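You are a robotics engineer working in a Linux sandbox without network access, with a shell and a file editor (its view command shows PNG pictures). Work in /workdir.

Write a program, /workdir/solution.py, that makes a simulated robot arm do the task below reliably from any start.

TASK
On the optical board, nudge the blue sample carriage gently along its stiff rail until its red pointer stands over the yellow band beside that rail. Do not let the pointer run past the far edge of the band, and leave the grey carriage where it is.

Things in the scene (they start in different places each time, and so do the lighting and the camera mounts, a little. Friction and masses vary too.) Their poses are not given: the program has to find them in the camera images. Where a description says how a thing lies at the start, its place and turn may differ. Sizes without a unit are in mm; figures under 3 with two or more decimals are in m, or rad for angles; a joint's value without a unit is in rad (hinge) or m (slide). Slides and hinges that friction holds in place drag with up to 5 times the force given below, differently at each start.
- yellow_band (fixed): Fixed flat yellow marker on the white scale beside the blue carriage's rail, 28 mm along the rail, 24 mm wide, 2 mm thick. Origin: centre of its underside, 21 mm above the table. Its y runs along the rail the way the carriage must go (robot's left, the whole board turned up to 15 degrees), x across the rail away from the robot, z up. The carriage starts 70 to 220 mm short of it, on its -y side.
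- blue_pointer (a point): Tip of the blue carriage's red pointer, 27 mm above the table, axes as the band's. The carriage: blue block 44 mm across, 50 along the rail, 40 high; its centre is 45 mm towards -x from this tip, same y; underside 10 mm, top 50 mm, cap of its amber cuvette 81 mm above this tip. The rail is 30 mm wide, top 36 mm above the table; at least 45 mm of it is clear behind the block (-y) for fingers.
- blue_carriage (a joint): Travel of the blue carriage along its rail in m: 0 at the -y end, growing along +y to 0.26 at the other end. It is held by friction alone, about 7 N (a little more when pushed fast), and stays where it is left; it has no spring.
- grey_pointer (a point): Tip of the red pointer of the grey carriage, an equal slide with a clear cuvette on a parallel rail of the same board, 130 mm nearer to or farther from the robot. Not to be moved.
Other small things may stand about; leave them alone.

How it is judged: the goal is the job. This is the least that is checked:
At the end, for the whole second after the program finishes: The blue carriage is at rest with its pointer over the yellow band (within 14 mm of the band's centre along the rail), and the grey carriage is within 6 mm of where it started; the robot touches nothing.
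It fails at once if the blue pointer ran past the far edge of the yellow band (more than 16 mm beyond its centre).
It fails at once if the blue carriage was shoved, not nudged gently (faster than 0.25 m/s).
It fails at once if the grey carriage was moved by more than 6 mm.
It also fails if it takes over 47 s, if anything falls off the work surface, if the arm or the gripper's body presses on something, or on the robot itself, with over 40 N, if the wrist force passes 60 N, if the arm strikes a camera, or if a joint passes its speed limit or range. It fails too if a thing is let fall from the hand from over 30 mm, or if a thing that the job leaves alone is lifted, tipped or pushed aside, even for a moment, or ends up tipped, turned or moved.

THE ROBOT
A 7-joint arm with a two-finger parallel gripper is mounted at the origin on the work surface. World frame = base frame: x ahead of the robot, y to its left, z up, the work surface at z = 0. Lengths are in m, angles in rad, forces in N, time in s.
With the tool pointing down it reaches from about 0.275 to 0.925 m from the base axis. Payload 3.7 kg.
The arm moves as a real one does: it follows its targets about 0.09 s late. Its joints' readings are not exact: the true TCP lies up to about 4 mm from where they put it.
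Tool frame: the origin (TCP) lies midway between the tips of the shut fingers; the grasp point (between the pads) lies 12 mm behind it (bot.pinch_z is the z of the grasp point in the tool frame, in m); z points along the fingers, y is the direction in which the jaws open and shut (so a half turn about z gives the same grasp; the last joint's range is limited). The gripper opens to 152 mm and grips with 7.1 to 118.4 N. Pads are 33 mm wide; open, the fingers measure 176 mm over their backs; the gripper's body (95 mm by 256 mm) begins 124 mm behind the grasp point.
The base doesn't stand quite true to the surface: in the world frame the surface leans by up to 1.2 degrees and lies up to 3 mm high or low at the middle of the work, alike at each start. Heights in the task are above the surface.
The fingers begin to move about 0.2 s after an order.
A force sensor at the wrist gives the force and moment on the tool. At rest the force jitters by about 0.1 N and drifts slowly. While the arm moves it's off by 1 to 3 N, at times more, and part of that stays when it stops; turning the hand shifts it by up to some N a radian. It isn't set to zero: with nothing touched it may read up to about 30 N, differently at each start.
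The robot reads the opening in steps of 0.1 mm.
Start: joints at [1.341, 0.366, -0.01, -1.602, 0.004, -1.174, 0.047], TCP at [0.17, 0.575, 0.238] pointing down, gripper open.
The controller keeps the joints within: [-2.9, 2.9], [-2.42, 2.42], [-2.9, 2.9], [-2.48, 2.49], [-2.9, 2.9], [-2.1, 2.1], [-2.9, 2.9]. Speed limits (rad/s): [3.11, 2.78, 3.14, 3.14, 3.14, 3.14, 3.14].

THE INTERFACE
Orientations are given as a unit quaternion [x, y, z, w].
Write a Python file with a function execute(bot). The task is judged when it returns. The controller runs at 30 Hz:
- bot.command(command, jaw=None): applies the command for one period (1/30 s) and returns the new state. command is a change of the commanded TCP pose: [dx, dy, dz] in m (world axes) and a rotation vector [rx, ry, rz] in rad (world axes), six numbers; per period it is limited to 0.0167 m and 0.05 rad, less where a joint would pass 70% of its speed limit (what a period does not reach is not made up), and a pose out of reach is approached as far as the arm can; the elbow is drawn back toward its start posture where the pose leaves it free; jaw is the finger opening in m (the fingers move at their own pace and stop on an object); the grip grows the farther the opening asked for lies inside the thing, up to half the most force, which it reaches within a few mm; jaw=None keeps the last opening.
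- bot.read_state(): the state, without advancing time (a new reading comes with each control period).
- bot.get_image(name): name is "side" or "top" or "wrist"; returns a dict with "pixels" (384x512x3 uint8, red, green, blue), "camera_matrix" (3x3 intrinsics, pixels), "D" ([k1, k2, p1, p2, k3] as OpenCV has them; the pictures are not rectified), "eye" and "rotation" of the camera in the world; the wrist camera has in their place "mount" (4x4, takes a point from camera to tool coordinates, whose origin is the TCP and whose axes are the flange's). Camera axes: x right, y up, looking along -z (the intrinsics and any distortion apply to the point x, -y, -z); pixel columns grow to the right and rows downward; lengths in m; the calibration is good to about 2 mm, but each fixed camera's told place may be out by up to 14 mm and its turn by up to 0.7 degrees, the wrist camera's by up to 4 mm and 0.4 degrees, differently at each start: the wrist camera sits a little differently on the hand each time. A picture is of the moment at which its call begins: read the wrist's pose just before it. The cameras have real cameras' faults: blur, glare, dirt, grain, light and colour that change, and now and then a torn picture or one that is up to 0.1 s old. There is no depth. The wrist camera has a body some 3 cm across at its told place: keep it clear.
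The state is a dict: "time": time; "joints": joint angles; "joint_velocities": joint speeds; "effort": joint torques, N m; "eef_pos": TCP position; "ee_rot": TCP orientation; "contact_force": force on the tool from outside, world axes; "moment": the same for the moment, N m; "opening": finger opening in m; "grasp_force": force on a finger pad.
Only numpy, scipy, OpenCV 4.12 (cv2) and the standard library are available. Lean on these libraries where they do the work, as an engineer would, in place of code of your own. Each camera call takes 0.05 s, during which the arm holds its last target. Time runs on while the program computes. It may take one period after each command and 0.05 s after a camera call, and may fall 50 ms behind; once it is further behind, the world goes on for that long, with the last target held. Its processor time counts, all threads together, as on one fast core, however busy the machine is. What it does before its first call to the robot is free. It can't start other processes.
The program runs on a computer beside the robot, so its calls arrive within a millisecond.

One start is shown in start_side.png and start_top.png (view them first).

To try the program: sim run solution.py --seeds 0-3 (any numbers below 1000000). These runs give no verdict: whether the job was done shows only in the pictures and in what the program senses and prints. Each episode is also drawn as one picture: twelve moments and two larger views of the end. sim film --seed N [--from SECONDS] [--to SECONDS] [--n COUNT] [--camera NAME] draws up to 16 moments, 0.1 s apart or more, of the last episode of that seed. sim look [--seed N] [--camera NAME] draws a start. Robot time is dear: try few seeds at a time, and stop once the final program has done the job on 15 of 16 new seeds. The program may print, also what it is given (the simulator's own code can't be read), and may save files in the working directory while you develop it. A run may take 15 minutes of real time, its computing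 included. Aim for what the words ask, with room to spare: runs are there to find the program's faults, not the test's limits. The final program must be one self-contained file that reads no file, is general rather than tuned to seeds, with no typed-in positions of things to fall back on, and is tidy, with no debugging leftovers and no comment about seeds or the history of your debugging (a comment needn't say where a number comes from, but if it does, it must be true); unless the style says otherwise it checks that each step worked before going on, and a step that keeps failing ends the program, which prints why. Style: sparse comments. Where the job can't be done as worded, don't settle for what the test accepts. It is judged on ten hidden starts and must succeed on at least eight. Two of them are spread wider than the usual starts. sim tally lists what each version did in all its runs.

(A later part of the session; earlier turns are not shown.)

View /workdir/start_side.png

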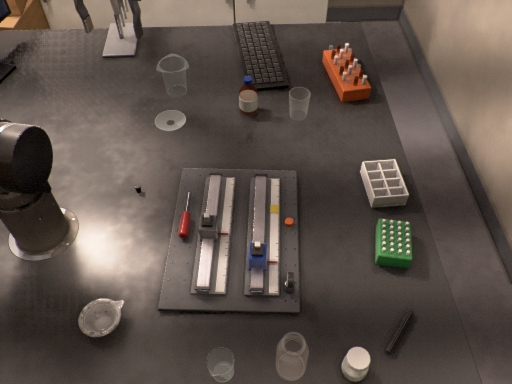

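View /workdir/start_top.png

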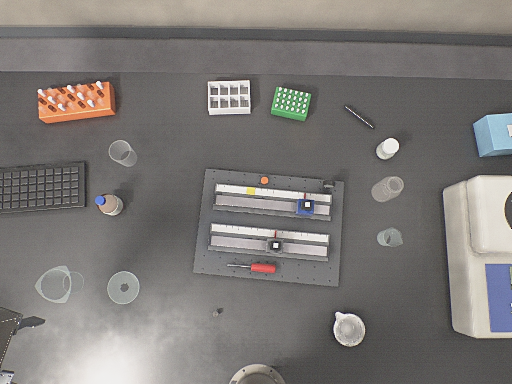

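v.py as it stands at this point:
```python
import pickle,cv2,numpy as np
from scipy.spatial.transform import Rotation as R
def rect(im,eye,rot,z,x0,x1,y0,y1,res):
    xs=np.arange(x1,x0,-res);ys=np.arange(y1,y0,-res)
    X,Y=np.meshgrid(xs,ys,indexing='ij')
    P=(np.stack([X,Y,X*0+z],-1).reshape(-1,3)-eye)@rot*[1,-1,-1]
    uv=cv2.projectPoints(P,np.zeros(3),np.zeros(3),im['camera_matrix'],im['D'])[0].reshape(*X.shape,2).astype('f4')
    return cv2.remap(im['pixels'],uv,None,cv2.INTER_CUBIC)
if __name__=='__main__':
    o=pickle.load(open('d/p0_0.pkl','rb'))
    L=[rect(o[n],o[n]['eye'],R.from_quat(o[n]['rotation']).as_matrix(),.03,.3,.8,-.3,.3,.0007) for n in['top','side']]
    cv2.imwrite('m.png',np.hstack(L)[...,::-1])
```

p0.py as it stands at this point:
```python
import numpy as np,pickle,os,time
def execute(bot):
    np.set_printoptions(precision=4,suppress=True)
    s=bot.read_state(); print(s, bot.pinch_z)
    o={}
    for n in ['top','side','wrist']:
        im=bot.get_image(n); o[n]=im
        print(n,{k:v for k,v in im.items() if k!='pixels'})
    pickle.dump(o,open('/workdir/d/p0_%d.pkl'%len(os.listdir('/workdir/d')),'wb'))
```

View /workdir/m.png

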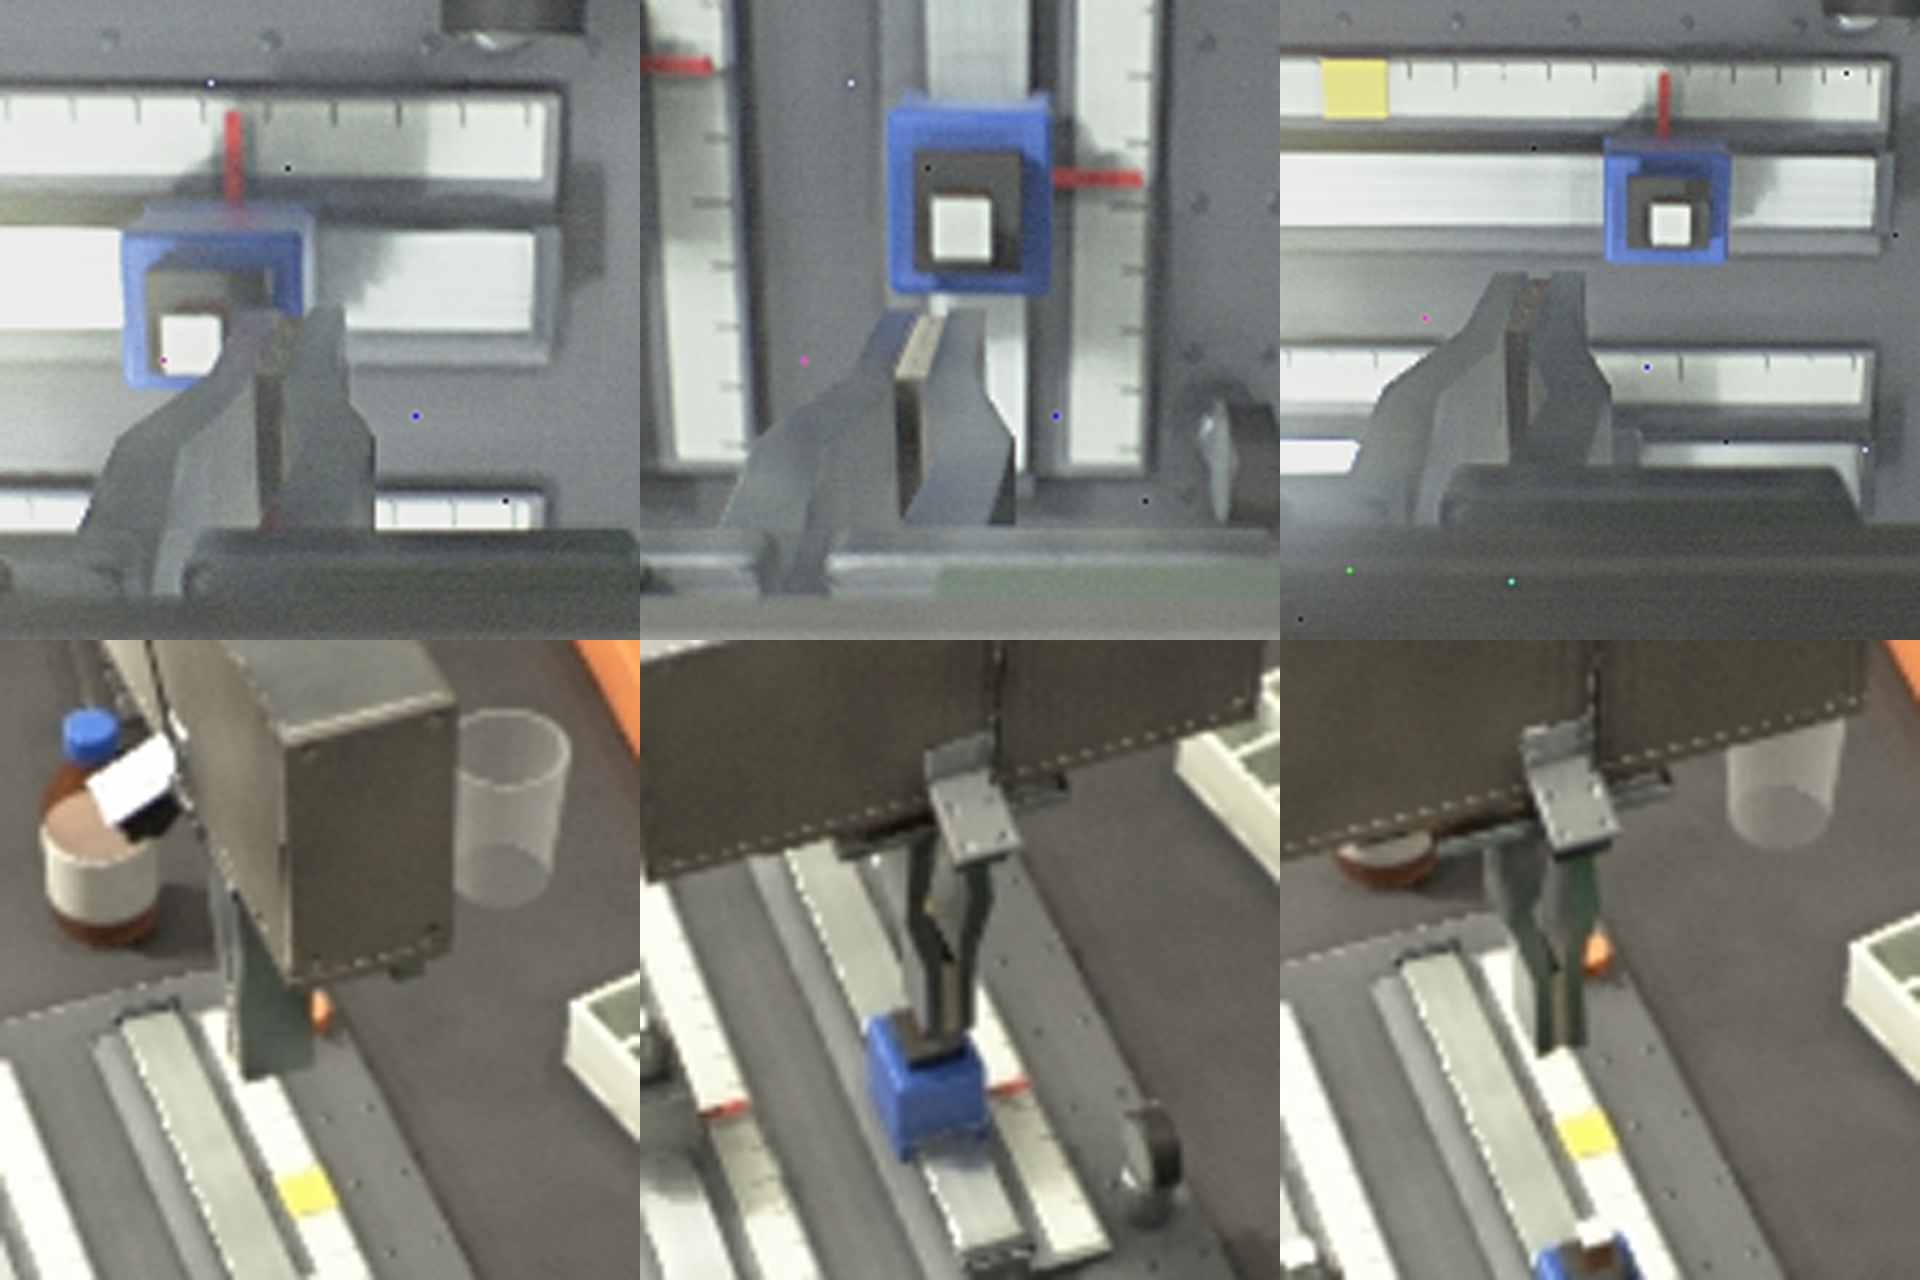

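```bash
cd /workdir; cat > solution.py <<'E'
"""Push the blue carriage along its rail with shut fingers until its pointer is over the band."""
from dataclasses import dataclass

import cv2
import numpy as np
from scipy import ndimage
from scipy.spatial.transform import Rotation

RATE = 30
TIME_LIMIT = 47.0

BAND_Z = 0.023
POINTER_Z = 0.027
BLOCK_TOP_Z = 0.077
TIP_TO_BLOCK = 0.045
BLOCK_HALF_LENGTH = 0.025
FINGER_HALF_THICKNESS = 0.012
CONTACT_OFFSET = BLOCK_HALF_LENGTH + FINGER_HALF_THICKNESS
ENTRY_CLEARANCE = 0.012

TRAVEL_Z = 0.29
SURVEY_Z = 0.15
PUSH_Z = 0.054

PUSH_SPEED = 0.035
FINE_SPEED = 0.015
FINE_DISTANCE = 0.02
AIM_TOLERANCE = 0.002
DONE_TOLERANCE = 0.007
BAND_HALF_LENGTH = 0.014
BUMP_FORCE = 12.0
JAM_FORCE = 52.0


class StepFailed(Exception):
    pass


@dataclass
class Frame:
    """Frame in the table's plane: x across the rail, y along it."""
    origin: np.ndarray
    yaw: float

    @property
    def axes(self):
        c, s = np.cos(self.yaw), np.sin(self.yaw)
        return np.array([[c, -s], [s, c]])

    def to_world(self, xy):
        return self.origin + self.axes @ xy

    def to_local(self, xy):
        return self.axes.T @ (xy[:2] - self.origin)


@dataclass
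class View:
    pixels: np.ndarray
    matrix: np.ndarray
    distortion: np.ndarray
    eye: np.ndarray
    rotation: np.ndarray


class Patch:
    """A view resampled on a level plane; rows follow the frame's x and columns its y."""

    def __init__(self, view, frame, z, xs, ys, step):
        self.frame, self.step = frame, step
        self.corner = np.array([xs[0], ys[0]])
        grid = np.zeros((3, 3))
        grid[:2, :2] = frame.axes[:, ::-1] * step
        grid[:, 2] = np.append(frame.to_world(self.corner), z) - view.eye
        to_camera = np.diag([1, -1, -1]) @ view.rotation.T @ grid
        size = (round((ys[1] - ys[0]) / step) + 1, round((xs[1] - xs[0]) / step) + 1)
        maps = cv2.initUndistortRectifyMap(view.matrix, view.distortion, np.linalg.inv(to_camera),
                                           np.eye(3), size, cv2.CV_32FC1)
        self.rgb = cv2.remap(view.pixels, *maps, cv2.INTER_LINEAR)

    def to_world(self, row_col):
        return self.frame.to_world(self.corner + self.step * np.asarray(row_col))

    def blobs(self, colour, floor, areas, smooth):
        """Cells of each blob of a colour, cut at half its peak, strongest first."""
        score = colour(*np.moveaxis(self.rgb, 2, 0)) / (self.rgb.max(axis=2) + 30)
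        score = cv2.GaussianBlur(score - np.median(score), (0, 0), smooth / self.step)
        labels, _ = ndimage.label(score > floor / 2)
        found = []
        for label, box in enumerate(ndimage.find_objects(labels), 1):
            inside = np.where(labels[box] == label, score[box], 0)
            peak = inside.max()
            cells = np.argwhere(inside > peak / 2) + [box[0].start, box[1].start]
            if peak > floor and areas[0] < len(cells) * self.step ** 2 < areas[1]:
                found.append((peak, cells))
        return [cells for _, cells in sorted(found, key=lambda blob: -blob[0])]


def yellow(r, g, b):
    return np.maximum(np.minimum(r, g) - b - 0.7 * np.abs(r - g), 0)


def blue(r, g, b):
    return b - np.maximum(r, g)


def red(r, g, b):
    return r - np.maximum(g, b) - 0.5 * np.abs(g - b)


def find_bands(patch):
    return [patch.to_world(cells.mean(axis=0))
            for cells in patch.blobs(yellow, 0.08, (2.5e-4, 12e-4), 0.002)]


def find_blocks(patch):
    return [patch.to_world(cells.mean(axis=0))
            for cells in patch.blobs(blue, 0.10, (6e-4, 50e-4), 0.002)]


def find_layout(view):
    """Rough rail frame, centred on the band, and the block's place, from a fixed camera."""
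    world = Frame(np.zeros(2), 0.0)
    reach = (0.25, 0.95), (-0.55, 0.55), 0.002
    blocks = find_blocks(Patch(view, world, BLOCK_TOP_Z - 0.01, *reach))
    for band in find_bands(Patch(view, world, BAND_Z, *reach)):
        for block in blocks:
            dx, dy = band - block
            if not (0.04 < dy < 0.3 and abs(dx - 0.04) < 0.03 + 0.5 * dy):
                continue
            scale = Patch(view, Frame(band, 0.0), BAND_Z, (-0.06, 0.06), (-0.08, 0.08), 0.002)
            rail = Frame(band, edge_angle(scale))
            if abs(rail.to_local(block)[0] + TIP_TO_BLOCK) < 0.03:
                return rail, block
    return None


def edge_angle(patch):
    """Turn of the scale's and the rail's long edges against the patch's y axis."""
    grey = cv2.GaussianBlur(patch.rgb.mean(axis=2), (0, 0), 0.003 / patch.step)
    gx, gy = np.gradient(grey)
    doubled = (gx + 1j * gy) ** 2
    angle = 0.0
    for window in np.radians([35, 20, 10, 10]):
        near = np.abs(np.angle(doubled) / 2 - angle) < window
        angle = np.angle(doubled[near].sum()) / 2
    return angle


def find_band(view, rail, margin):
    span = (-margin - 0.014, margin + 0.014)
    bands = find_bands(Patch(view, rail, BAND_Z, span, span, 0.001))
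    return bands[0] if bands else None


def find_pointer(view, rail, along, margin):
    """Tip of the red pointer within a margin of the given place along the rail."""
    patch = Patch(view, rail, POINTER_Z, (-0.016, 0.03), (along - margin, along + margin), 0.0005)
    for cells in patch.blobs(red, 0.08, (0.25e-4, 2.5e-4), 0.001):
        length, width = np.ptp(cells, axis=0)
        if length > 1.3 * width:
            return patch.to_world([cells[:, 0].max(), cells[:, 1].mean()])
    return None


def find_scene(view, rail, along):
    """Refined rail frame and pointer tip from the wrist camera, or None if not both are seen."""
    band = find_band(view, rail, 0.04)
    if band is None:
        return None
    rail = Frame(band, rail.yaw)
    scale = Patch(view, rail, BAND_Z, (-0.03, 0.03), (min(along, -0.08), 0.03), 0.001)
    rail.yaw += edge_angle(scale)
    tip = find_pointer(view, rail, along, 0.04)
    return None if tip is None else (rail, tip)


class Robot:
    def __init__(self, bot):
        self.bot = bot
        self.state = bot.read_state()
        self.target = np.array(self.state["eef_pos"])
        self.attitude = Rotation.from_quat(self.state["ee_rot"])
        self.force_zero = np.array(self.state["contact_force"])

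    @property
    def position(self):
        return np.array(self.state["eef_pos"])

    @property
    def force(self):
        return np.linalg.norm(self.state["contact_force"] - self.force_zero)

    def step(self, shift, turn):
        self.state = self.bot.command(np.r_[shift, turn], jaw=0.0)
        self.target = self.target + shift
        self.attitude = Rotation.from_rotvec(turn) * self.attitude

    def hold(self, seconds):
        for _ in range(round(seconds * RATE)):
            self.step(np.zeros(3), np.zeros(3))

    def tare(self):
        self.force_zero = np.array(self.state["contact_force"])

    def move(self, goal, speed, yaw=None, force_limit=np.inf):
        """Straight move with smooth ramps; False if the force limit cut it short."""
        shift, turn = goal - self.target, np.zeros(3)
        if yaw is not None:
            turn = (Rotation.from_euler("xz", [np.pi, yaw]) * self.attitude.inv()).as_rotvec()
        seconds = max(np.linalg.norm(shift) / speed, np.linalg.norm(turn) / 0.8)
        ramp = np.hanning(round((0.25 + 1.2 * speed) * RATE))
        shares = np.convolve(np.ones(int(seconds * RATE) + 1), ramp)
        for share in shares / shares.sum():
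            self.step(shift * share, turn * share)
            if self.force > force_limit:
                return False
        return True

    def place(self, goal, speed, yaw):
        """Free move, then one correction of the tracking error that is left."""
        self.move(goal, speed, yaw)
        self.hold(0.25)
        error = goal - self.position
        if np.linalg.norm(error) > 0.02:
            raise StepFailed(f"the arm did not reach {goal.round(3)}")
        self.move(self.target + error, 0.05)
        self.hold(0.25)

    def look(self, camera):
        """Median of three pictures, which drops a torn or stale one. The arm must be at rest."""
        self.state = self.bot.read_state()
        shots = [self.bot.get_image(camera) for _ in range(3)]
        pixels = np.median([shot["pixels"] for shot in shots], axis=0).astype(np.float32)
        shot = shots[0]
        if camera == "wrist":
            hand = Rotation.from_quat(self.state["ee_rot"]).as_matrix()
            mount = np.asarray(shot["mount"])
            eye, rotation = self.position + hand @ mount[:3, 3], hand @ mount[:3, :3]
        else:
            eye, rotation = shot["eye"], Rotation.from_quat(shot["rotation"]).as_matrix()
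        return View(pixels, np.asarray(shot["camera_matrix"]), np.asarray(shot["D"]), eye, rotation)


def locate(robot):
    for camera in ("top", "side") * 3:
        layout = find_layout(robot.look(camera))
        if layout is not None:
            return layout
    raise StepFailed("the fixed cameras show no blue carriage with a yellow band")


def survey(robot, rail, along):
    """Measure band and pointer from above, trying other viewpoints against glare and dirt."""
    for dx, dy in ((0, 0), (-0.03, 0.07), (0.02, -0.04), (-0.06, 0)):
        spot = rail.to_world([dx - 0.04, along + dy - CONTACT_OFFSET])
        robot.place(np.append(spot, SURVEY_Z), 0.18, rail.yaw)
        scene = find_scene(robot.look("wrist"), rail, along)
        if scene is not None:
            return scene
    raise StepFailed("the wrist camera does not show both the band and the pointer")


def enter(robot, rail, tip):
    """Lower the shut fingers behind the block; False if they meet something."""
    if robot.state["opening"] > 0.005:
        raise StepFailed("the fingers did not shut")
    spot = tip - rail.axes @ [TIP_TO_BLOCK, CONTACT_OFFSET + ENTRY_CLEARANCE]
    robot.place(np.append(spot, SURVEY_Z - 0.025), 0.12, rail.yaw)
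    robot.tare()
    for z, speed in ((BLOCK_TOP_Z + 0.015, 0.07), (PUSH_Z, 0.035)):
        if not robot.move(robot.target + [0, 0, z - robot.position[2]], speed, force_limit=BUMP_FORCE):
            return False
        robot.hold(0.15)
    robot.tare()
    return True


def push(robot, rail, tip):
    """Nudge the block towards the band, looking between nudges. Returns the pointer's place."""
    forward = np.append(rail.axes[:, 1], 0)
    across = rail.to_local(tip)[0] - TIP_TO_BLOCK
    lead = CONTACT_OFFSET
    gap = -rail.to_local(robot.position)[1] - lead
    for _ in range(8):
        far = gap > 1.5 * FINE_DISTANCE
        stroke = min(gap - FINE_DISTANCE, 0.1) if far else gap
        drift = np.append(rail.axes[:, 0] * (across - rail.to_local(robot.position)[0]),
                          PUSH_Z - robot.position[2])
        goal = robot.target + forward * stroke + (drift if far else 0)
        if not robot.move(goal, PUSH_SPEED if far else FINE_SPEED, force_limit=JAM_FORCE):
            print(f"push stopped at {robot.force:.0f} N")
            return rail.to_local(robot.position)[1] + lead
        robot.hold(0.3)

        view = robot.look("wrist")
        band = find_band(view, rail, 0.02)
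        if band is not None:
            rail.origin = band
        finger = rail.to_local(robot.position)[1]
        tip = find_pointer(view, rail, finger + lead, 0.02)
        if tip is not None:
            lead = rail.to_local(tip)[1] - finger
        gap = -finger - lead
        if gap < AIM_TOLERANCE or (tip is None and not far):
            break
    return -gap


def withdraw(robot, rail):
    """Unload the fingers, clear the block's face and rise."""
    back = -np.append(rail.axes[:, 1], 0)
    slack = max((robot.position - robot.target) @ back, 0)
    robot.move(robot.target + back * (slack + 0.008), 0.04)
    robot.move(np.append(robot.target[:2], SURVEY_Z), 0.12)


def run(robot):
    rail, block = locate(robot)
    along = rail.to_local(block)[1]
    robot.move(np.append(robot.target[:2], TRAVEL_Z), 0.2)
    robot.move(np.append(rail.to_world([-0.04, along - CONTACT_OFFSET]), TRAVEL_Z), 0.3, rail.yaw)

    for tries_left in (3, 2, 1, 0):
        rail, tip = survey(robot, rail, along)
        along = rail.to_local(tip)[1]
        if along > -DONE_TOLERANCE or tries_left == 0:
            break
        if robot.state["time"] + 10 - along / PUSH_SPEED > TIME_LIMIT:
            break
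        if enter(robot, rail, tip):
            along = push(robot, rail, tip)
            withdraw(robot, rail)
        else:
            print("the fingers met something on the way down")
            robot.move(np.append(robot.target[:2], SURVEY_Z), 0.12)
    if abs(along) > BAND_HALF_LENGTH:
        raise StepFailed(f"the pointer is left {along * 1000:+.0f} mm from the band's centre")
    print(f"done: the pointer is {along * 1000:+.1f} mm from the band's centre")


def execute(bot):
    try:
        run(Robot(bot))
    except StepFailed as failure:
        print(f"giving up: {failure}")
E
cat > t.py <<'E'
import pickle,numpy as np,time
from solution import *
np.set_printoptions(precision=4,suppress=True)
def V(im,s=None):
    if s is None: e,r=im['eye'],Rotation.from_quat(im['rotation']).as_matrix()
    else:
        h=Rotation.from_quat(s['ee_rot']).as_matrix();m=im['mount'];e,r=s['eef_pos']+h@m[:3,3],h@m[:3,:3]
    return View(im['pixels'].astype('f4'),im['camera_matrix'],im['D'],e,r)
if __name__=='__main__':
  o=pickle.load(open('d/p0_0.pkl','rb'))
  for n in['side','top']:
    t=time.time();L=find_layout(V(o[n]));print(L,time.time()-t)
  rail,b=L
  for s,i in pickle.load(open('d/p1.pkl','rb')):
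    t=time.time();r,tip=find_scene(V(i['wrist'],s),rail,rail.to_local(b)[1]);print(r,tip,r.to_local(tip),time.time()-t)
E
python3 t.py
```

```text
(Frame(origin=array([0.6486, 0.178 ]), yaw=np.float32(0.22304274)), array([0.6335, 0.0188])) 0.03692436218261719
(Frame(origin=array([0.637 , 0.2075]), yaw=np.float32(0.21743539)), array([0.6186, 0.0658])) 0.03185749053955078
Frame(origin=array([0.6413, 0.1912]), yaw=np.float32(0.2179843)) [0.6777 0.0615] [ 0.0075 -0.1345] 0.006447553634643555
Frame(origin=array([0.6423, 0.1911]), yaw=np.float32(0.22054511)) [0.6791 0.0615] [ 0.0075 -0.1345] 0.00411224365234375
Frame(origin=array([0.6431, 0.185 ]), yaw=np.float32(0.21082795)) [0.68   0.0557] [ 0.009  -0.1341] 0.005951881408691406
Frame(origin=array([0.642, 0.185]), yaw=np.float32(0.21456207)) [0.6793 0.0561] [ 0.009  -0.1339] 0.004269123077392578
```

```bash
cd /workdir; sed -i 's/find_band(view, rail, 0.04)/find_band(view, rail, 0.05)/; s/find_pointer(view, rail, along, 0.04)/find_pointer(view, rail, along, 0.06)/' solution.py
cat > hook.txt <<'E'

import pickle,os
_exec=execute
_LOG={'s':[],'v':[]}
def _wrap(name):
    f=globals()[name]
    def g(*a,**k):
        r=f(*a,**k); _LOG.setdefault('ev',[]).append((name,_LOG['s'][-1][0]['time'] if _LOG['s'] else 0))
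        if name=='find_pointer': print('  ptr t=%.1f'%_LOG['ev'][-1][1], None if r is None else (a[1].to_local(r)*1000).round(1),'exp %.1f'%(a[2]*1000),'yaw %.1f'%np.degrees(a[1].yaw))
        elif name=='find_band': print('  band',None if r is None else (r*1000).round(1))
        elif name=='find_layout': print('  layout',None if r is None else (r[0].origin.round(3),round(float(np.degrees(r[0].yaw)),1),r[0].to_local(r[1]).round(3)))
        return r
    globals()[name]=g
for _n in ['find_pointer','find_band','find_layout','enter','push','withdraw']:_wrap(_n)
_st=Robot.step;_lk=Robot.look
def _step(self,a,b): _st(self,a,b); _LOG['s'].append((self.state,self.target.copy()))
def _look(self,c):
    v=_lk(self,c); _LOG['v'].append((c,self.state['time'],dict(vars(v),pixels=v.pixels.astype('u1')))); return v
Robot.step=_step;Robot.look=_look
def execute(bot):
    _exec(bot)
    n='/workdir/d/r_%03d_%d.pkl'%(len(os.listdir('/workdir/d')),int(_LOG['v'][0][2]['pixels'].sum())%1000);print(n)
    pickle.dump(_LOG,open(n,'wb'))
E
cat solution.py hook.txt > dev.py; sim run dev.py --seeds 0-2
```

```text
seed 0: ran (13.38 s)
  peaks (forces smoothed over 0.04 s; joint_speed as a share of its limit): {'wrist_N': 3.04, 'joint_speed': 0.22}
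  printed:
      layout (array([0.589, 0.105]), -14.4, array([-0.043, -0.168]))
      band [617.9 102.5]
      ptr t=6.0 None exp -168.0 yaw -14.6
      band [616.7 100.6]
      ptr t=7.9 None exp -168.0 yaw -14.8
      band [618.7 104. ]
      ptr t=10.0 None exp -168.0 yaw -14.5
      band [617.3 101.5]
      ptr t=11.9 None exp -168.0 yaw -14.9
    giving up: the wrist camera does not show both the band and the pointer
    /workdir/d/r_002_596.pkl
seed 1: ran (21.93 s)
  peaks (forces smoothed over 0.04 s; joint_speed as a share of its limit): {'wrist_N': 19.63, 'joint_speed': 0.18}
  printed:
      layout (array([0.637, 0.207]), 12.5, array([-0.049, -0.134]))
      band [642.4 191.1]
      ptr t=6.0 [   7.5 -134.5] exp -134.3 yaw 12.4
      band [643.  189.5]
      ptr t=13.5 [  7.5 -48. ] exp -51.6 yaw 12.4
      band [642.4 189.2]
      ptr t=15.1 [  8. -20.] exp -20.1 yaw 12.4
      band [643.7 190.2]
      ptr t=17.1 [ 6.5 -1.1] exp -1.0 yaw 12.4
      band [643.2 190.9]
      ptr t=20.5 [ 5.5 -1.6] exp -1.1 yaw 11.7
    done: the pointer is -1.6 mm from the band's centre
    /workdir/d/r_003_722.pkl
seed 2: ran (22.95 s)
  peaks (forces smoothed over 0.04 s; joint_speed as a share of its limit): {'wrist_N': 18.67, 'joint_speed': 0.21}
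  printed:
      layout (array([0.631, 0.012]), -12.0, array([-0.044, -0.132]))
      band [612.4   5.7]
      ptr t=6.2 [   8.  -129.5] exp -132.1 yaw -12.3
      band [611.8   4.9]
      ptr t=13.8 [  8.  -47.5] exp -46.2 yaw -12.3
      band [611.5   5.3]
      ptr t=15.3 [  8.  -20.2] exp -20.3 yaw -12.3
      band [613.2   6.5]
      ptr t=17.4 [ 6.5 -2.1] exp -1.9 yaw -12.3
      band [613.2   5.6]
      ptr t=18.2 [6.  0.3] exp 0.4 yaw -12.3
      band [611.9   6.1]
      ptr t=21.5 [7.  0.3] exp 0.3 yaw -12.7
    done: the pointer is +0.3 mm from the band's centre
    /workdir/d/r_004_914.pkl
seed 0 drawn, picture: /workdir/pics/film_5_0.png
seed 1 drawn, picture: /workdir/pics/film_5_1.png
seed 2 drawn, picture: /workdir/pics/film_5_2.png
3 run
```

```bash
cd /workdir; cat > show.py <<'E'
import pickle,sys,cv2,numpy as np
rows=[]
for f in sys.argv[1:]:
    L=pickle.load(open(f,'rb')); I=[v['pixels'] for c,t,v in L['v'] if c=='wrist']
    I=(I+[I[-1]*0]*4); I=I[:3]+[I[max(3,len(I)-5)]]
    rows.append(np.hstack([i[60:280] for i in I]))
cv2.imwrite('m.png',np.vstack(rows)[...,::-1])
E
python3 show.py d/r_*
```

View /workdir/m.png

View /workdir/pics/film_5_1.png

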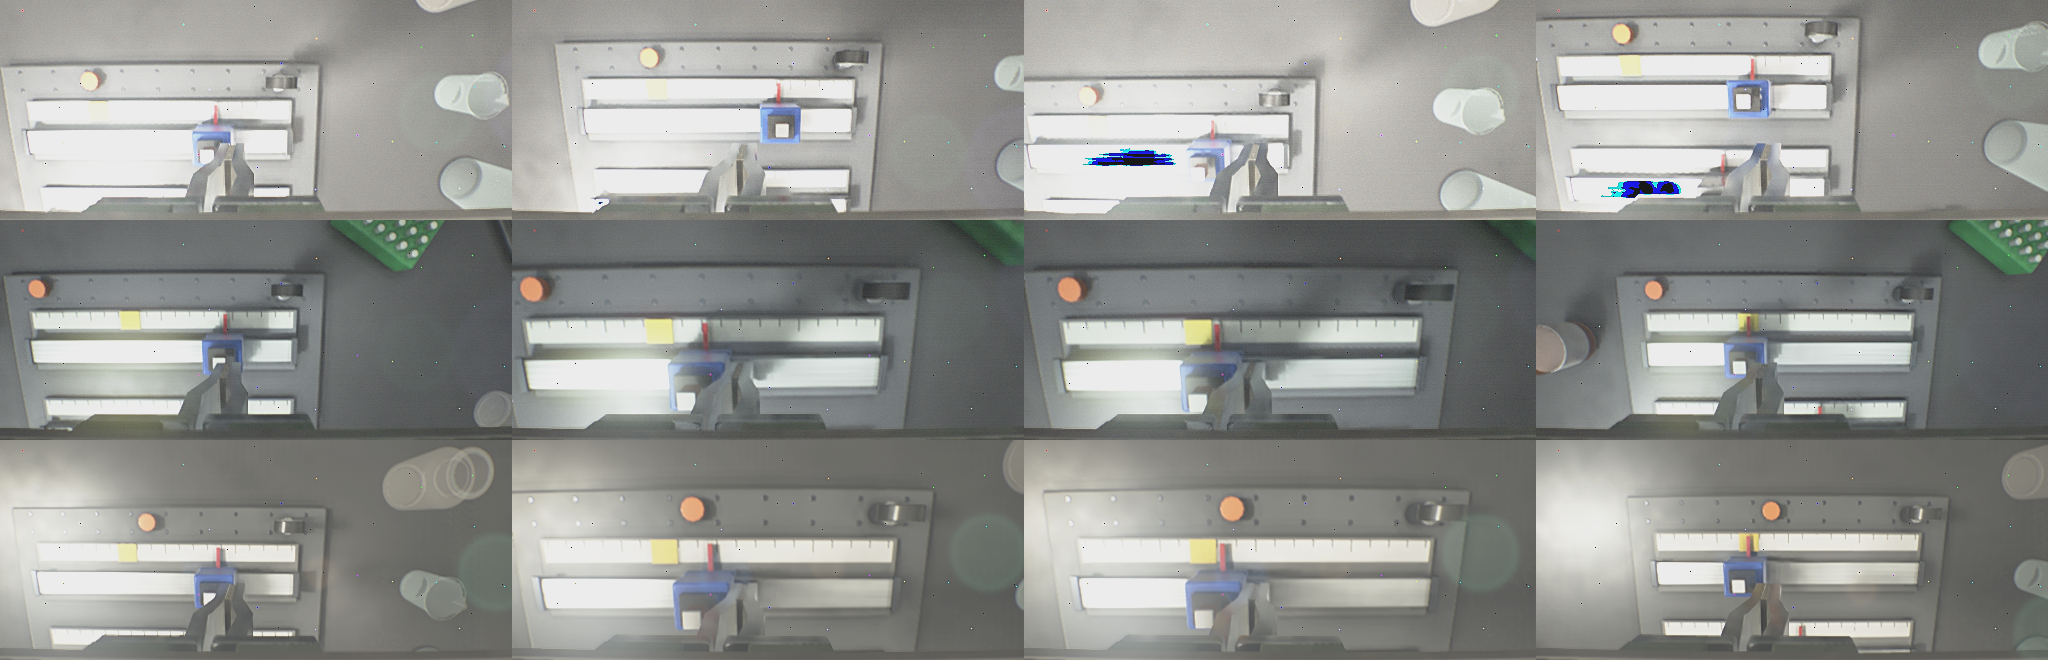

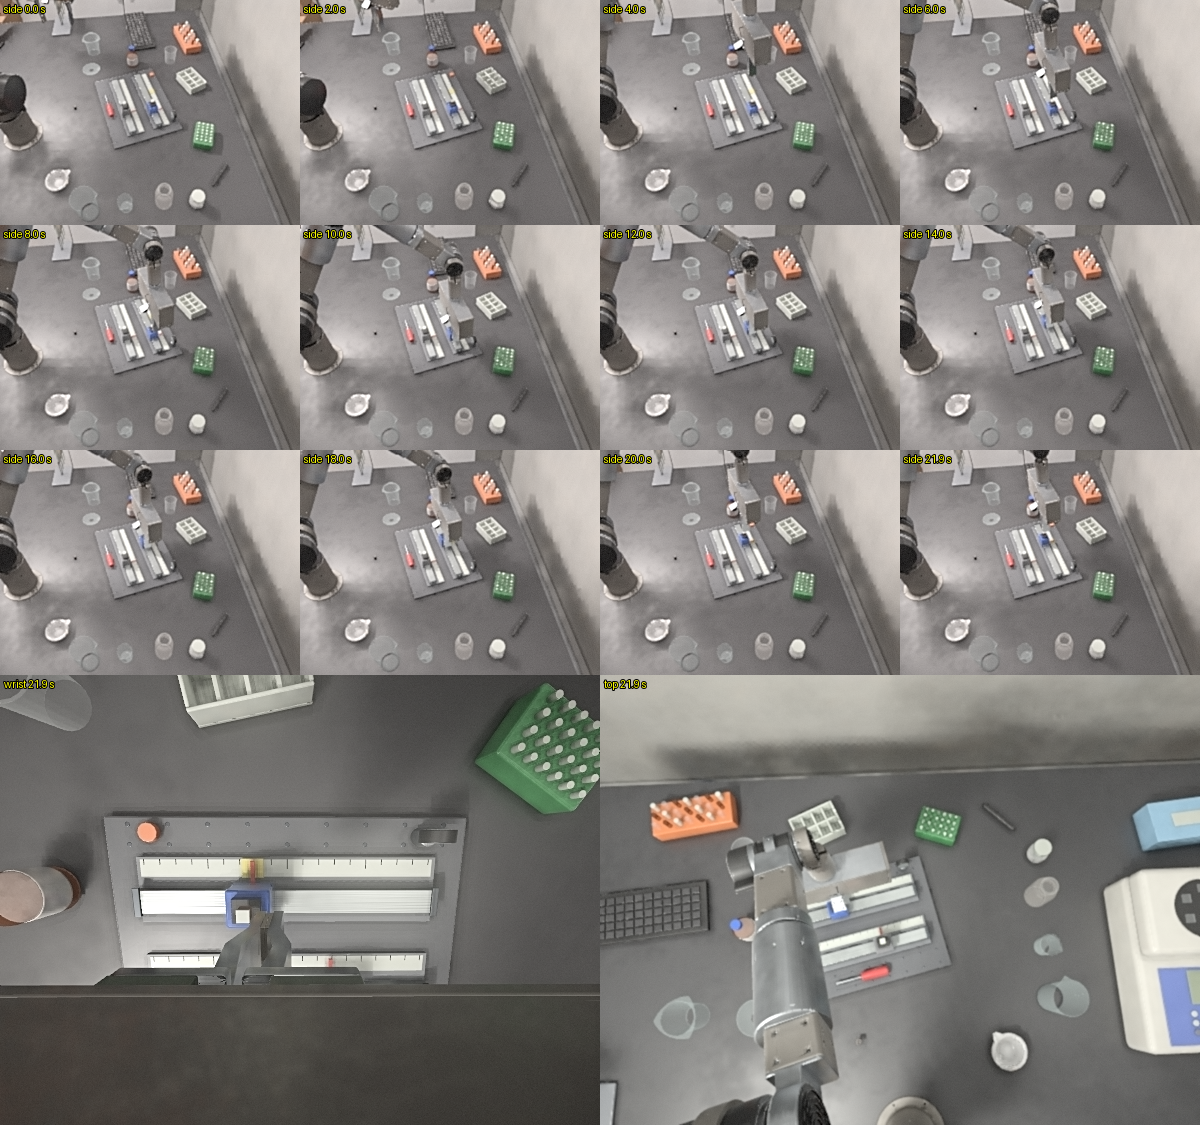

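```bash
cd /workdir; cat > f.py <<'E'
import pickle,sys,numpy as np
np.set_printoptions(precision=1,suppress=True,linewidth=150)
L=pickle.load(open(sys.argv[1],'rb'));f0=L['s'][0][0]['contact_force'];print(L['ev'])
for s,t in L['s'][200::10]: print('%.1f'%s['time'],s['eef_pos']*1e3,(s['eef_pos']-t)*1e3,s['contact_force']-f0,'%.1f'%(s['opening']*1e3))
E
python3 f.py d/r_003*
python3 - <<'E'
import re
s=open('/workdir/solution.py').read()
a=s.index('class Patch:'); b=s.index('class Robot:')
s=s[:a]+'''class Patch:
    """A view resampled on a level plane; rows follow the frame's x and columns its y."""

    def __init__(self, view, frame, z, xs, ys, step):
        self.frame, self.step = frame, step
        self.corner = np.array([xs[0], ys[0]])
        grid = np.zeros((3, 3))
        grid[:2, :2] = frame.axes[:, ::-1] * step
        grid[:, 2] = np.append(frame.to_world(self.corner), z) - view.eye
        to_camera = np.diag([1, -1, -1]) @ view.rotation.T @ grid
        size = (round((ys[1] - ys[0]) / step) + 1, round((xs[1] - xs[0]) / step) + 1)
        maps = cv2.initUndistortRectifyMap(view.matrix, view.distortion, np.linalg.inv(to_camera),
                                           np.eye(3), size, cv2.CV_32FC1)
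        self.rgb = cv2.remap(view.pixels, *maps, cv2.INTER_LINEAR, borderMode=cv2.BORDER_REPLICATE)

    def to_world(self, row_col):
        return self.frame.to_world(self.corner + self.step * np.asarray(row_col))

    def score(self, colour):
        score = colour(*np.moveaxis(self.rgb, 2, 0)) / (self.rgb.max(axis=2) + 30)
        return score - np.median(score)

    def blobs(self, colour, floor, areas, smooth):
        """Cells of each blob of a colour, cut at half its peak, strongest first."""
        score = cv2.GaussianBlur(self.score(colour), (0, 0), smooth / self.step)
        labels, _ = ndimage.label(score > floor)
        found = []
        for label, box in enumerate(ndimage.find_objects(labels), 1):
            inside = np.where(labels[box] == label, score[box], 0)
            peak = inside.max()
            cells = np.argwhere(inside > peak / 2) + [box[0].start, box[1].start]
            if areas[0] < len(cells) * self.step ** 2 < areas[1]:
                found.append((peak, cells))
        return [cells for _, cells in sorted(found, key=lambda blob: -blob[0])]


def yellow(r, g, b):
    return np.minimum(r, g) - b


def blue(r, g, b):
    return b - np.maximum(r, g)


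def red(r, g, b):
    return r - np.maximum(g, b) - 0.5 * np.abs(g - b)


def edge_angle(patch):
    """Turn of the scale's and the rail's long edges against the patch's y axis."""
    grey = cv2.GaussianBlur(patch.rgb.mean(axis=2), (0, 0), 0.003 / patch.step)
    gx, gy = np.gradient(grey)
    doubled = (gx + 1j * gy) ** 2
    angle = 0.0
    for window in np.radians([35, 20, 10, 10]):
        near = np.abs(np.angle(doubled) / 2 - angle) < window
        angle = float(np.angle(doubled[near].sum())) / 2
    return angle


def find_pointer(view, guess, margin):
    """Tip of the red pointer, within a margin along the rail of the guess's origin."""
    patch = Patch(view, guess, POINTER_Z, (-0.022, 0.02), (-margin, margin), 0.0005)
    for cells in patch.blobs(red, 0.04, (0.2e-4, 3e-4), 0.001):
        length, width = np.ptp(cells, axis=0) * patch.step
        if length > width and width < 0.012:
            return patch.to_world([cells[:, 0].max(), cells[:, 1].mean()])
    return None


def find_carriages(view, frame, xs, ys):
    """Frames at the pointer tips of the blue blocks in a region."""
    patch = Patch(view, frame, BLOCK_TOP_Z - 0.005, xs, ys, 0.002)
    for cells in patch.blobs(blue, 0.06, (5e-4, 50e-4), 0.002):
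        block = Frame(patch.to_world(cells.mean(axis=0)), frame.yaw)
        block.yaw += edge_angle(Patch(view, block, BAND_Z, (-0.04, 0.08), (-0.07, 0.13), 0.002))
        tip = find_pointer(view, block.shifted(TIP_TO_BLOCK, 0), 0.04)
        if tip is not None:
            carriage = Frame(tip, block.yaw)
            carriage.yaw += edge_angle(Patch(view, carriage, BAND_Z, (-0.03, 0.02), (-0.06, 0.13), 0.001))
            yield carriage


def find_band(view, frame, nearest, farthest):
    """Distance along the scale from a frame on the pointer's line to the band's centre."""
    step, flank = 0.001, 10
    box = np.ones(round(2 * BAND_HALF_LENGTH / step) + 1)
    border = (len(box) // 2 + flank) * step
    patch = Patch(view, frame, BAND_Z, (-0.014, -0.001), (nearest - border, farthest + border), step)
    sides = np.full(flank, -0.5 / flank)
    match = np.correlate(patch.score(yellow).mean(axis=0), np.r_[sides, box / len(box), sides])
    best = match.argmax()
    if match[best] < BAND_CONTRAST or best in (0, len(match) - 1):
        return None
    return nearest + best * step


'''+s[b:]
s=s.replace('''        return self.axes.T @ (xy[:2] - self.origin)
''','''        return self.axes.T @ (xy[:2] - self.origin)

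    def shifted(self, x, y):
        return Frame(self.to_world([x, y]), self.yaw)
''')
s=s.replace("BAND_HALF_LENGTH = 0.014\n","").replace("BAND_Z = 0.023\n","BAND_Z = 0.023\nBAND_HALF_LENGTH = 0.014\nBAND_CONTRAST = 0.05\n")
a=s.index('def locate('); b=s.index('def execute(')
s=s[:a]+'''def locate(robot):
    """The carriage's frame and the gap from its pointer to the band, from a fixed camera."""
    for camera in ("top", "side") * 3:
        view = robot.look(camera)
        for carriage in find_carriages(view, Frame(np.zeros(2), 0.0), (0.25, 0.95), (-0.55, 0.55)):
            gap = find_band(view, carriage, 0.03, 0.27)
            if gap is not None:
                return carriage, gap
    raise StepFailed("the fixed cameras show no blue carriage with a yellow band")


def survey(robot, carriage, gap):
    """Measure again with the wrist camera, from further viewpoints if glare or dirt hides things."""
    seen = None
    for dx, dy in VIEWPOINTS:
        robot.move(np.append(carriage.to_world([dx, dy]), SURVEY_Z), 0.18, carriage.yaw)
        robot.hold(0.35)
        view = robot.look("wrist")
        for seen in find_carriages(view, carriage, (-0.12, 0.03), (-0.08, 0.08)):
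            measured = find_band(view, seen, gap - 0.025, gap + 0.025)
            if measured is not None:
                return seen, measured
        if robot.time_left < 4:
            break
    if seen is None:
        raise StepFailed("the wrist camera does not show the blue carriage's pointer")
    print("the wrist camera does not show the band; keeping the earlier measure of the gap")
    return seen, gap


def enter(robot, carriage):
    """Lower the shut fingers behind the block; False if they meet something."""
    if robot.state["opening"] > 0.005:
        raise StepFailed("the fingers did not shut")
    spot = carriage.to_world([-TIP_TO_BLOCK, -CONTACT_OFFSET - ENTRY_CLEARANCE])
    robot.place(np.append(spot, SURVEY_Z - 0.02), 0.12, carriage.yaw)
    robot.tare()
    for z, speed in ((BLOCK_TOP_Z + 0.015, 0.07), (PUSH_Z, 0.035)):
        if not robot.move(robot.target + [0, 0, z - robot.position[2]], speed, force_limit=BUMP_FORCE):
            return False
        robot.hold(0.15)
    robot.tare()
    return True


def push(robot, carriage, gap):
    """Nudge the block towards the band, looking between nudges; returns its frame and the gap left."""
    band_y, lead = gap, CONTACT_OFFSET
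    for _ in range(8):
        x, y = carriage.to_local(robot.position)
        gap = band_y - y - lead
        if gap < AIM_TOLERANCE or robot.time_left < 7:
            break
        if gap > 1.5 * FINE_DISTANCE:
            stroke = carriage.axes @ [-TIP_TO_BLOCK - x, min(gap - FINE_DISTANCE, 0.1)]
            shift, speed = np.append(stroke, PUSH_Z - robot.position[2]), PUSH_SPEED
        else:
            shift, speed = np.append(carriage.axes @ [0, gap], 0), FINE_SPEED
        if not robot.move(robot.target + shift, speed, force_limit=JAM_FORCE):
            print(f"the push stopped at {robot.force:.0f} N")
            break
        robot.hold(0.3)

        view = robot.look("wrist")
        y = carriage.to_local(robot.position)[1]
        measured = find_band(view, carriage, band_y - 0.015, band_y + 0.015)
        if measured is not None:
            band_y = measured
        tip = find_pointer(view, carriage.shifted(0, y + lead), 0.02)
        if tip is not None:
            lead = carriage.to_local(tip)[1] - y
    pointer_y = max(carriage.to_local(robot.position)[1] + lead, 0)
    return carriage.shifted(0, pointer_y), band_y - pointer_y


def withdraw(robot, carriage):
    """Unload the fingers, clear the block's face and rise."""
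    back = -np.append(carriage.axes[:, 1], 0)
    slack = max((robot.position - robot.target) @ back, 0)
    robot.move(robot.target + back * (slack + 0.008), 0.04)
    robot.move(np.append(robot.target[:2], SURVEY_Z), 0.12)


def run(robot):
    carriage, gap = locate(robot)
    robot.move(np.append(robot.target[:2], TRAVEL_Z), 0.2)
    robot.move(np.append(carriage.to_world(VIEWPOINTS[0]), TRAVEL_Z), 0.3, carriage.yaw)
    carriage, gap = survey(robot, carriage, gap)

    for _ in range(3):
        if gap < DONE_TOLERANCE or robot.time_left < 13:
            break
        if enter(robot, carriage):
            carriage, gap = push(robot, carriage, gap)
            withdraw(robot, carriage)
        else:
            print("the fingers met something on the way down")
            robot.move(np.append(robot.target[:2], SURVEY_Z), 0.12)
        carriage, gap = survey(robot, carriage, gap)
    if abs(gap) > BAND_HALF_LENGTH:
        raise StepFailed(f"the pointer is left {-gap * 1000:+.0f} mm from the band's centre")
    print(f"done: the pointer is {-gap * 1000:+.0f} mm from the band's centre")


'''+s[b:]
s=s.replace("PUSH_Z = 0.054\n","PUSH_Z = 0.054\n# Places of the TCP for a look from above, in the carriage's frame.\nVIEWPOINTS = ((-0.085, 0.0), (-0.12, 0.08), (-0.08, 0.14), (-0.11, -0.06))\n")
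s=s.replace('''    def step(self''','''    @property
    def time_left(self):
        return TIME_LIMIT - self.state["time"]

    def step(self''')
open('/workdir/solution.py','w').write(s)
E
cat > t.py <<'E'
import pickle,numpy as np,glob,sys
import solution as S
from solution import *
np.set_printoptions(precision=1,suppress=True)
oc=np.correlate;last=[0]
def c(a,b): m=oc(a,b);last[0]=m.max();last.append(np.sort(m[np.abs(np.arange(len(m))-m.argmax())>25])[-1:]);return m
np.correlate=c
def test(v,name):
    v=View(**dict(v,pixels=v['pixels'].astype('f4')))
    for k in find_carriages(v,Frame(np.zeros(2),0.),(.25,.95),(-.55,.55)):
        g=find_band(v,k,-.03,.27);print('  ',name,k.origin*1e3,'%.1f'%np.degrees(k.yaw),g and round(g*1e3),'contrast %.3f second %.3f'%(last[0],last[-1][0]));break
    else: print('  ',name,'NONE')
if len(sys.argv)<2:
  o=pickle.load(open('d/p0_0.pkl','rb'))
  for n in['top','side']: im=o[n];test(dict(pixels=im['pixels'],matrix=im['camera_matrix'],distortion=im['D'],eye=im['eye'],rotation=Rotation.from_quat(im['rotation']).as_matrix()),n)
for f in sys.argv[1:] or sorted(glob.glob('d/r_*')):
    print(f)
    for n,t,v in pickle.load(open(f,'rb'))['v']: test(v,n)
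E
python3 t.py
```

```text
[('find_layout', 0), ('find_band', 5.95), ('find_pointer', 5.95), ('enter', 10.1), ('find_band', 13.5333), ('find_pointer', 13.5333), ('find_band', 15.0833), ('find_pointer', 15.0833), ('find_band', 17.1333), ('find_pointer', 17.1333), ('push', 17.1333), ('withdraw', 19.1167), ('find_band', 20.4833), ('find_pointer', 20.4833)]
7.0 [645.1   4.4 124.7] [-0.1  0.5 -0.3] [-0.2  0.2  0. ] 0.4
7.3 [645.    4.  123.5] [-0.3  0.9 -2.1] [-0.6 -0.1  0.2] 0.4
7.7 [645.4   3.6 125.2] [ 0.1  0.4 -0.4] [-0.4 -0.7  0. ] 0.4
8.0 [646.8   3.7 122.3] [ 1.5  0.6 10.9] [-0.8  0.3  1.6] 0.4
8.3 [645.6   3.7  97.4] [0.3 0.5 4.2] [-0.8 -0.3 -0.6] 0.4
8.7 [645.6   3.6  92.9] [0.3 0.4 0.3] [-0.9  0.3 -0.1] 0.4
9.0 [645.9   3.6  87.1] [0.5 0.5 4.6] [-0.5 -0.2 -0.3] 0.4
9.3 [645.5   3.6  74.5] [0.2 0.4 3.5] [-0.5  0.1  0.4] 0.4
9.7 [645.6   3.6  63.1] [0.2 0.4 3.5] [ 0.1 -0.1  0.2] 0.4
10.0 [645.3   3.6  54.1] [-0.1  0.4  0.3] [-0.5  0.  -0.6] 0.4
10.3 [645.4   3.9  53.8] [ 0.8 -2.7 -0. ] [ 0.2 -0.4 -0.1] 0.4
10.7 [641.8  11.7  51.4] [-0.3 -6.2 -2.3] [ 0.2 -8.8  3.9] 0.4
11.0 [639.7  21.   51.6] [ 0.1 -8.3 -2.2] [  0.2 -13.5   6.6] 0.4
11.3 [637.3  31.5  51.8] [ 0.3 -9.1 -2. ] [  0.3 -12.3   6.8] 0.4
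11.7 [634.9  42.2  52. ] [ 0.4 -9.8 -1.8] [ -0.3 -13.8   7.8] 0.4
12.0 [632.4  52.9  52.1] [  0.5 -10.4  -1.6] [  1.  -13.8   9. ] 0.4
12.3 [629.8  64.6  52.3] [  0.4 -10.1  -1.5] [  0.5 -13.8  11.7] 0.4
12.7 [627.3  75.8  52.4] [  0.4 -10.2  -1.3] [ -1.  -13.3  15.4] 0.4
13.0 [624.8  87.2  52.3] [  0.4 -10.2  -1.4] [ -0.7 -14.2  13.7] 0.4
13.3 [623.3  94.2  52.2] [-0.4 -6.6 -1.5] [ -0.8 -12.4  12.8] 0.4
13.8 [623.3  94.5  52.2] [-0.3 -6.9 -1.6] [ -0.6 -12.6  13.1] 0.4
14.2 [621.8 101.7  52.1] [ -0.3 -10.2  -2.3] [ -5.  -14.3  10.8] 0.4
14.5 [619.9 112.8  52. ] [ -0.7 -10.3  -3.1] [ -9.2 -14.2   6.3] 0.4
14.8 [618.2 121.7  52. ] [-1.7 -7.  -3.5] [ -7.3 -14.1   9.5] 0.4
15.3 [618.1 121.8  52. ] [-1.7 -6.9 -3.5] [ -7.8 -14.2  10.2] 0.4
15.6 [617.7 124.   52. ] [-1.2 -8.7 -3.5] [ -7.5 -14.5   8.1] 0.4
16.0 [616.7 128.7  52. ] [-1.2 -8.8 -3.5] [ -7.4 -14.3   8.7] 0.4
16.3 [615.7 133.4  52. ] [-1.1 -8.9 -3.5] [ -7.6 -13.9  10.4] 0.4
16.6 [614.7 138.8  51.9] [-1.1 -8.2 -3.6] [ -6.7 -13.6  10.7] 0.4
17.0 [614.2 141.   51.9] [-1.3 -7.2 -3.6] [ -6.5 -14.    9.8] 0.4
17.4 [614.2 141.   51.9] [-1.6 -5.8 -3.6] [ -6.7 -13.7  10. ] 0.4
17.8 [614.9 140.7  51.6] [-3.5  5.4 -3.8] [-0.7  0.9 -0.1] 0.4
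18.1 [617.8 134.3  55.1] [-0.9  0.5 -2.6] [-0.  -0.1 -0.2] 0.4
18.4 [618.4 133.8  83.5] [-0.3 -0.  -9.4] [-0.9  0.7  0.4] 0.4
18.8 [618.8 134.5 123.5] [ 0.1  0.7 -8.8] [-1.9  1.3  0.7] 0.4
19.1 [619.2 135.4 151.4] [0.5 1.6 1.4] [-0.5 -0.3  0.2] 0.4
19.4 [618.9 135.8 151.4] [ 4.7 -6.2  1.4] [ 0.1 -1.8 -0. ] 0.4
19.8 [613.4 143.9 151.6] [ 0.5 -0.5  1.6] [-0.  -0.8  0.2] 0.4
20.1 [613.  145.  150.6] [0.3 0.7 1.5] [-0.6  0.1 -0.1] 0.4
20.4 [613.  144.9 150.1] [0.3 0.7 1.1] [-0.2 -0.1 -0.4] 0.4
   top [674.7  79.7] 11.8 133 contrast 0.282 second 0.029
   side [688.1  49.9] 11.9 134 contrast 0.258 second 0.019
d/r_002_596.pkl
   top [556.  -60.3] -14.6 169 contrast 0.303 second 0.008
   wrist [539.8 -61.5] -14.4 None contrast 0.041 second 0.009
   wrist [539.  -61.6] -14.8 169 contrast 0.070 second 0.011
   wrist [539.8 -60.5] -14.4 None contrast 0.017 second 0.009
   wrist [539.8 -61.3] -14.7 169 contrast 0.156 second 0.012
d/r_003_722.pkl
   top [675.1  79.7] 11.9 133 contrast 0.282 second 0.029
   wrist [678.7  61.4] 12.8 135 contrast 0.235 second 0.036
   wrist NONE
   wrist NONE
   wrist NONE
   wrist [648.9 190.5] 12.5 1 contrast 0.226 second 0.021
d/r_004_914.pkl
   top [ 613.2 -119.8] -11.9 132 contrast 0.323 second 0.017
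   wrist [ 592.4 -122.8] -12.5 130 contrast 0.169 second 0.017
   wrist [609.4 -43.5] -13.0 48 contrast 0.213 second 0.015
   wrist [615.  -16.4] -13.0 20 contrast 0.241 second 0.010
   wrist [618.9   2.9] -13.2 1 contrast 0.164 second 0.010
   wrist [619.3   4.3] -13.3 0.0 contrast 0.163 second 0.009
   wrist [619.    4.8] -12.6 0.0 contrast 0.175 second 0.014
```

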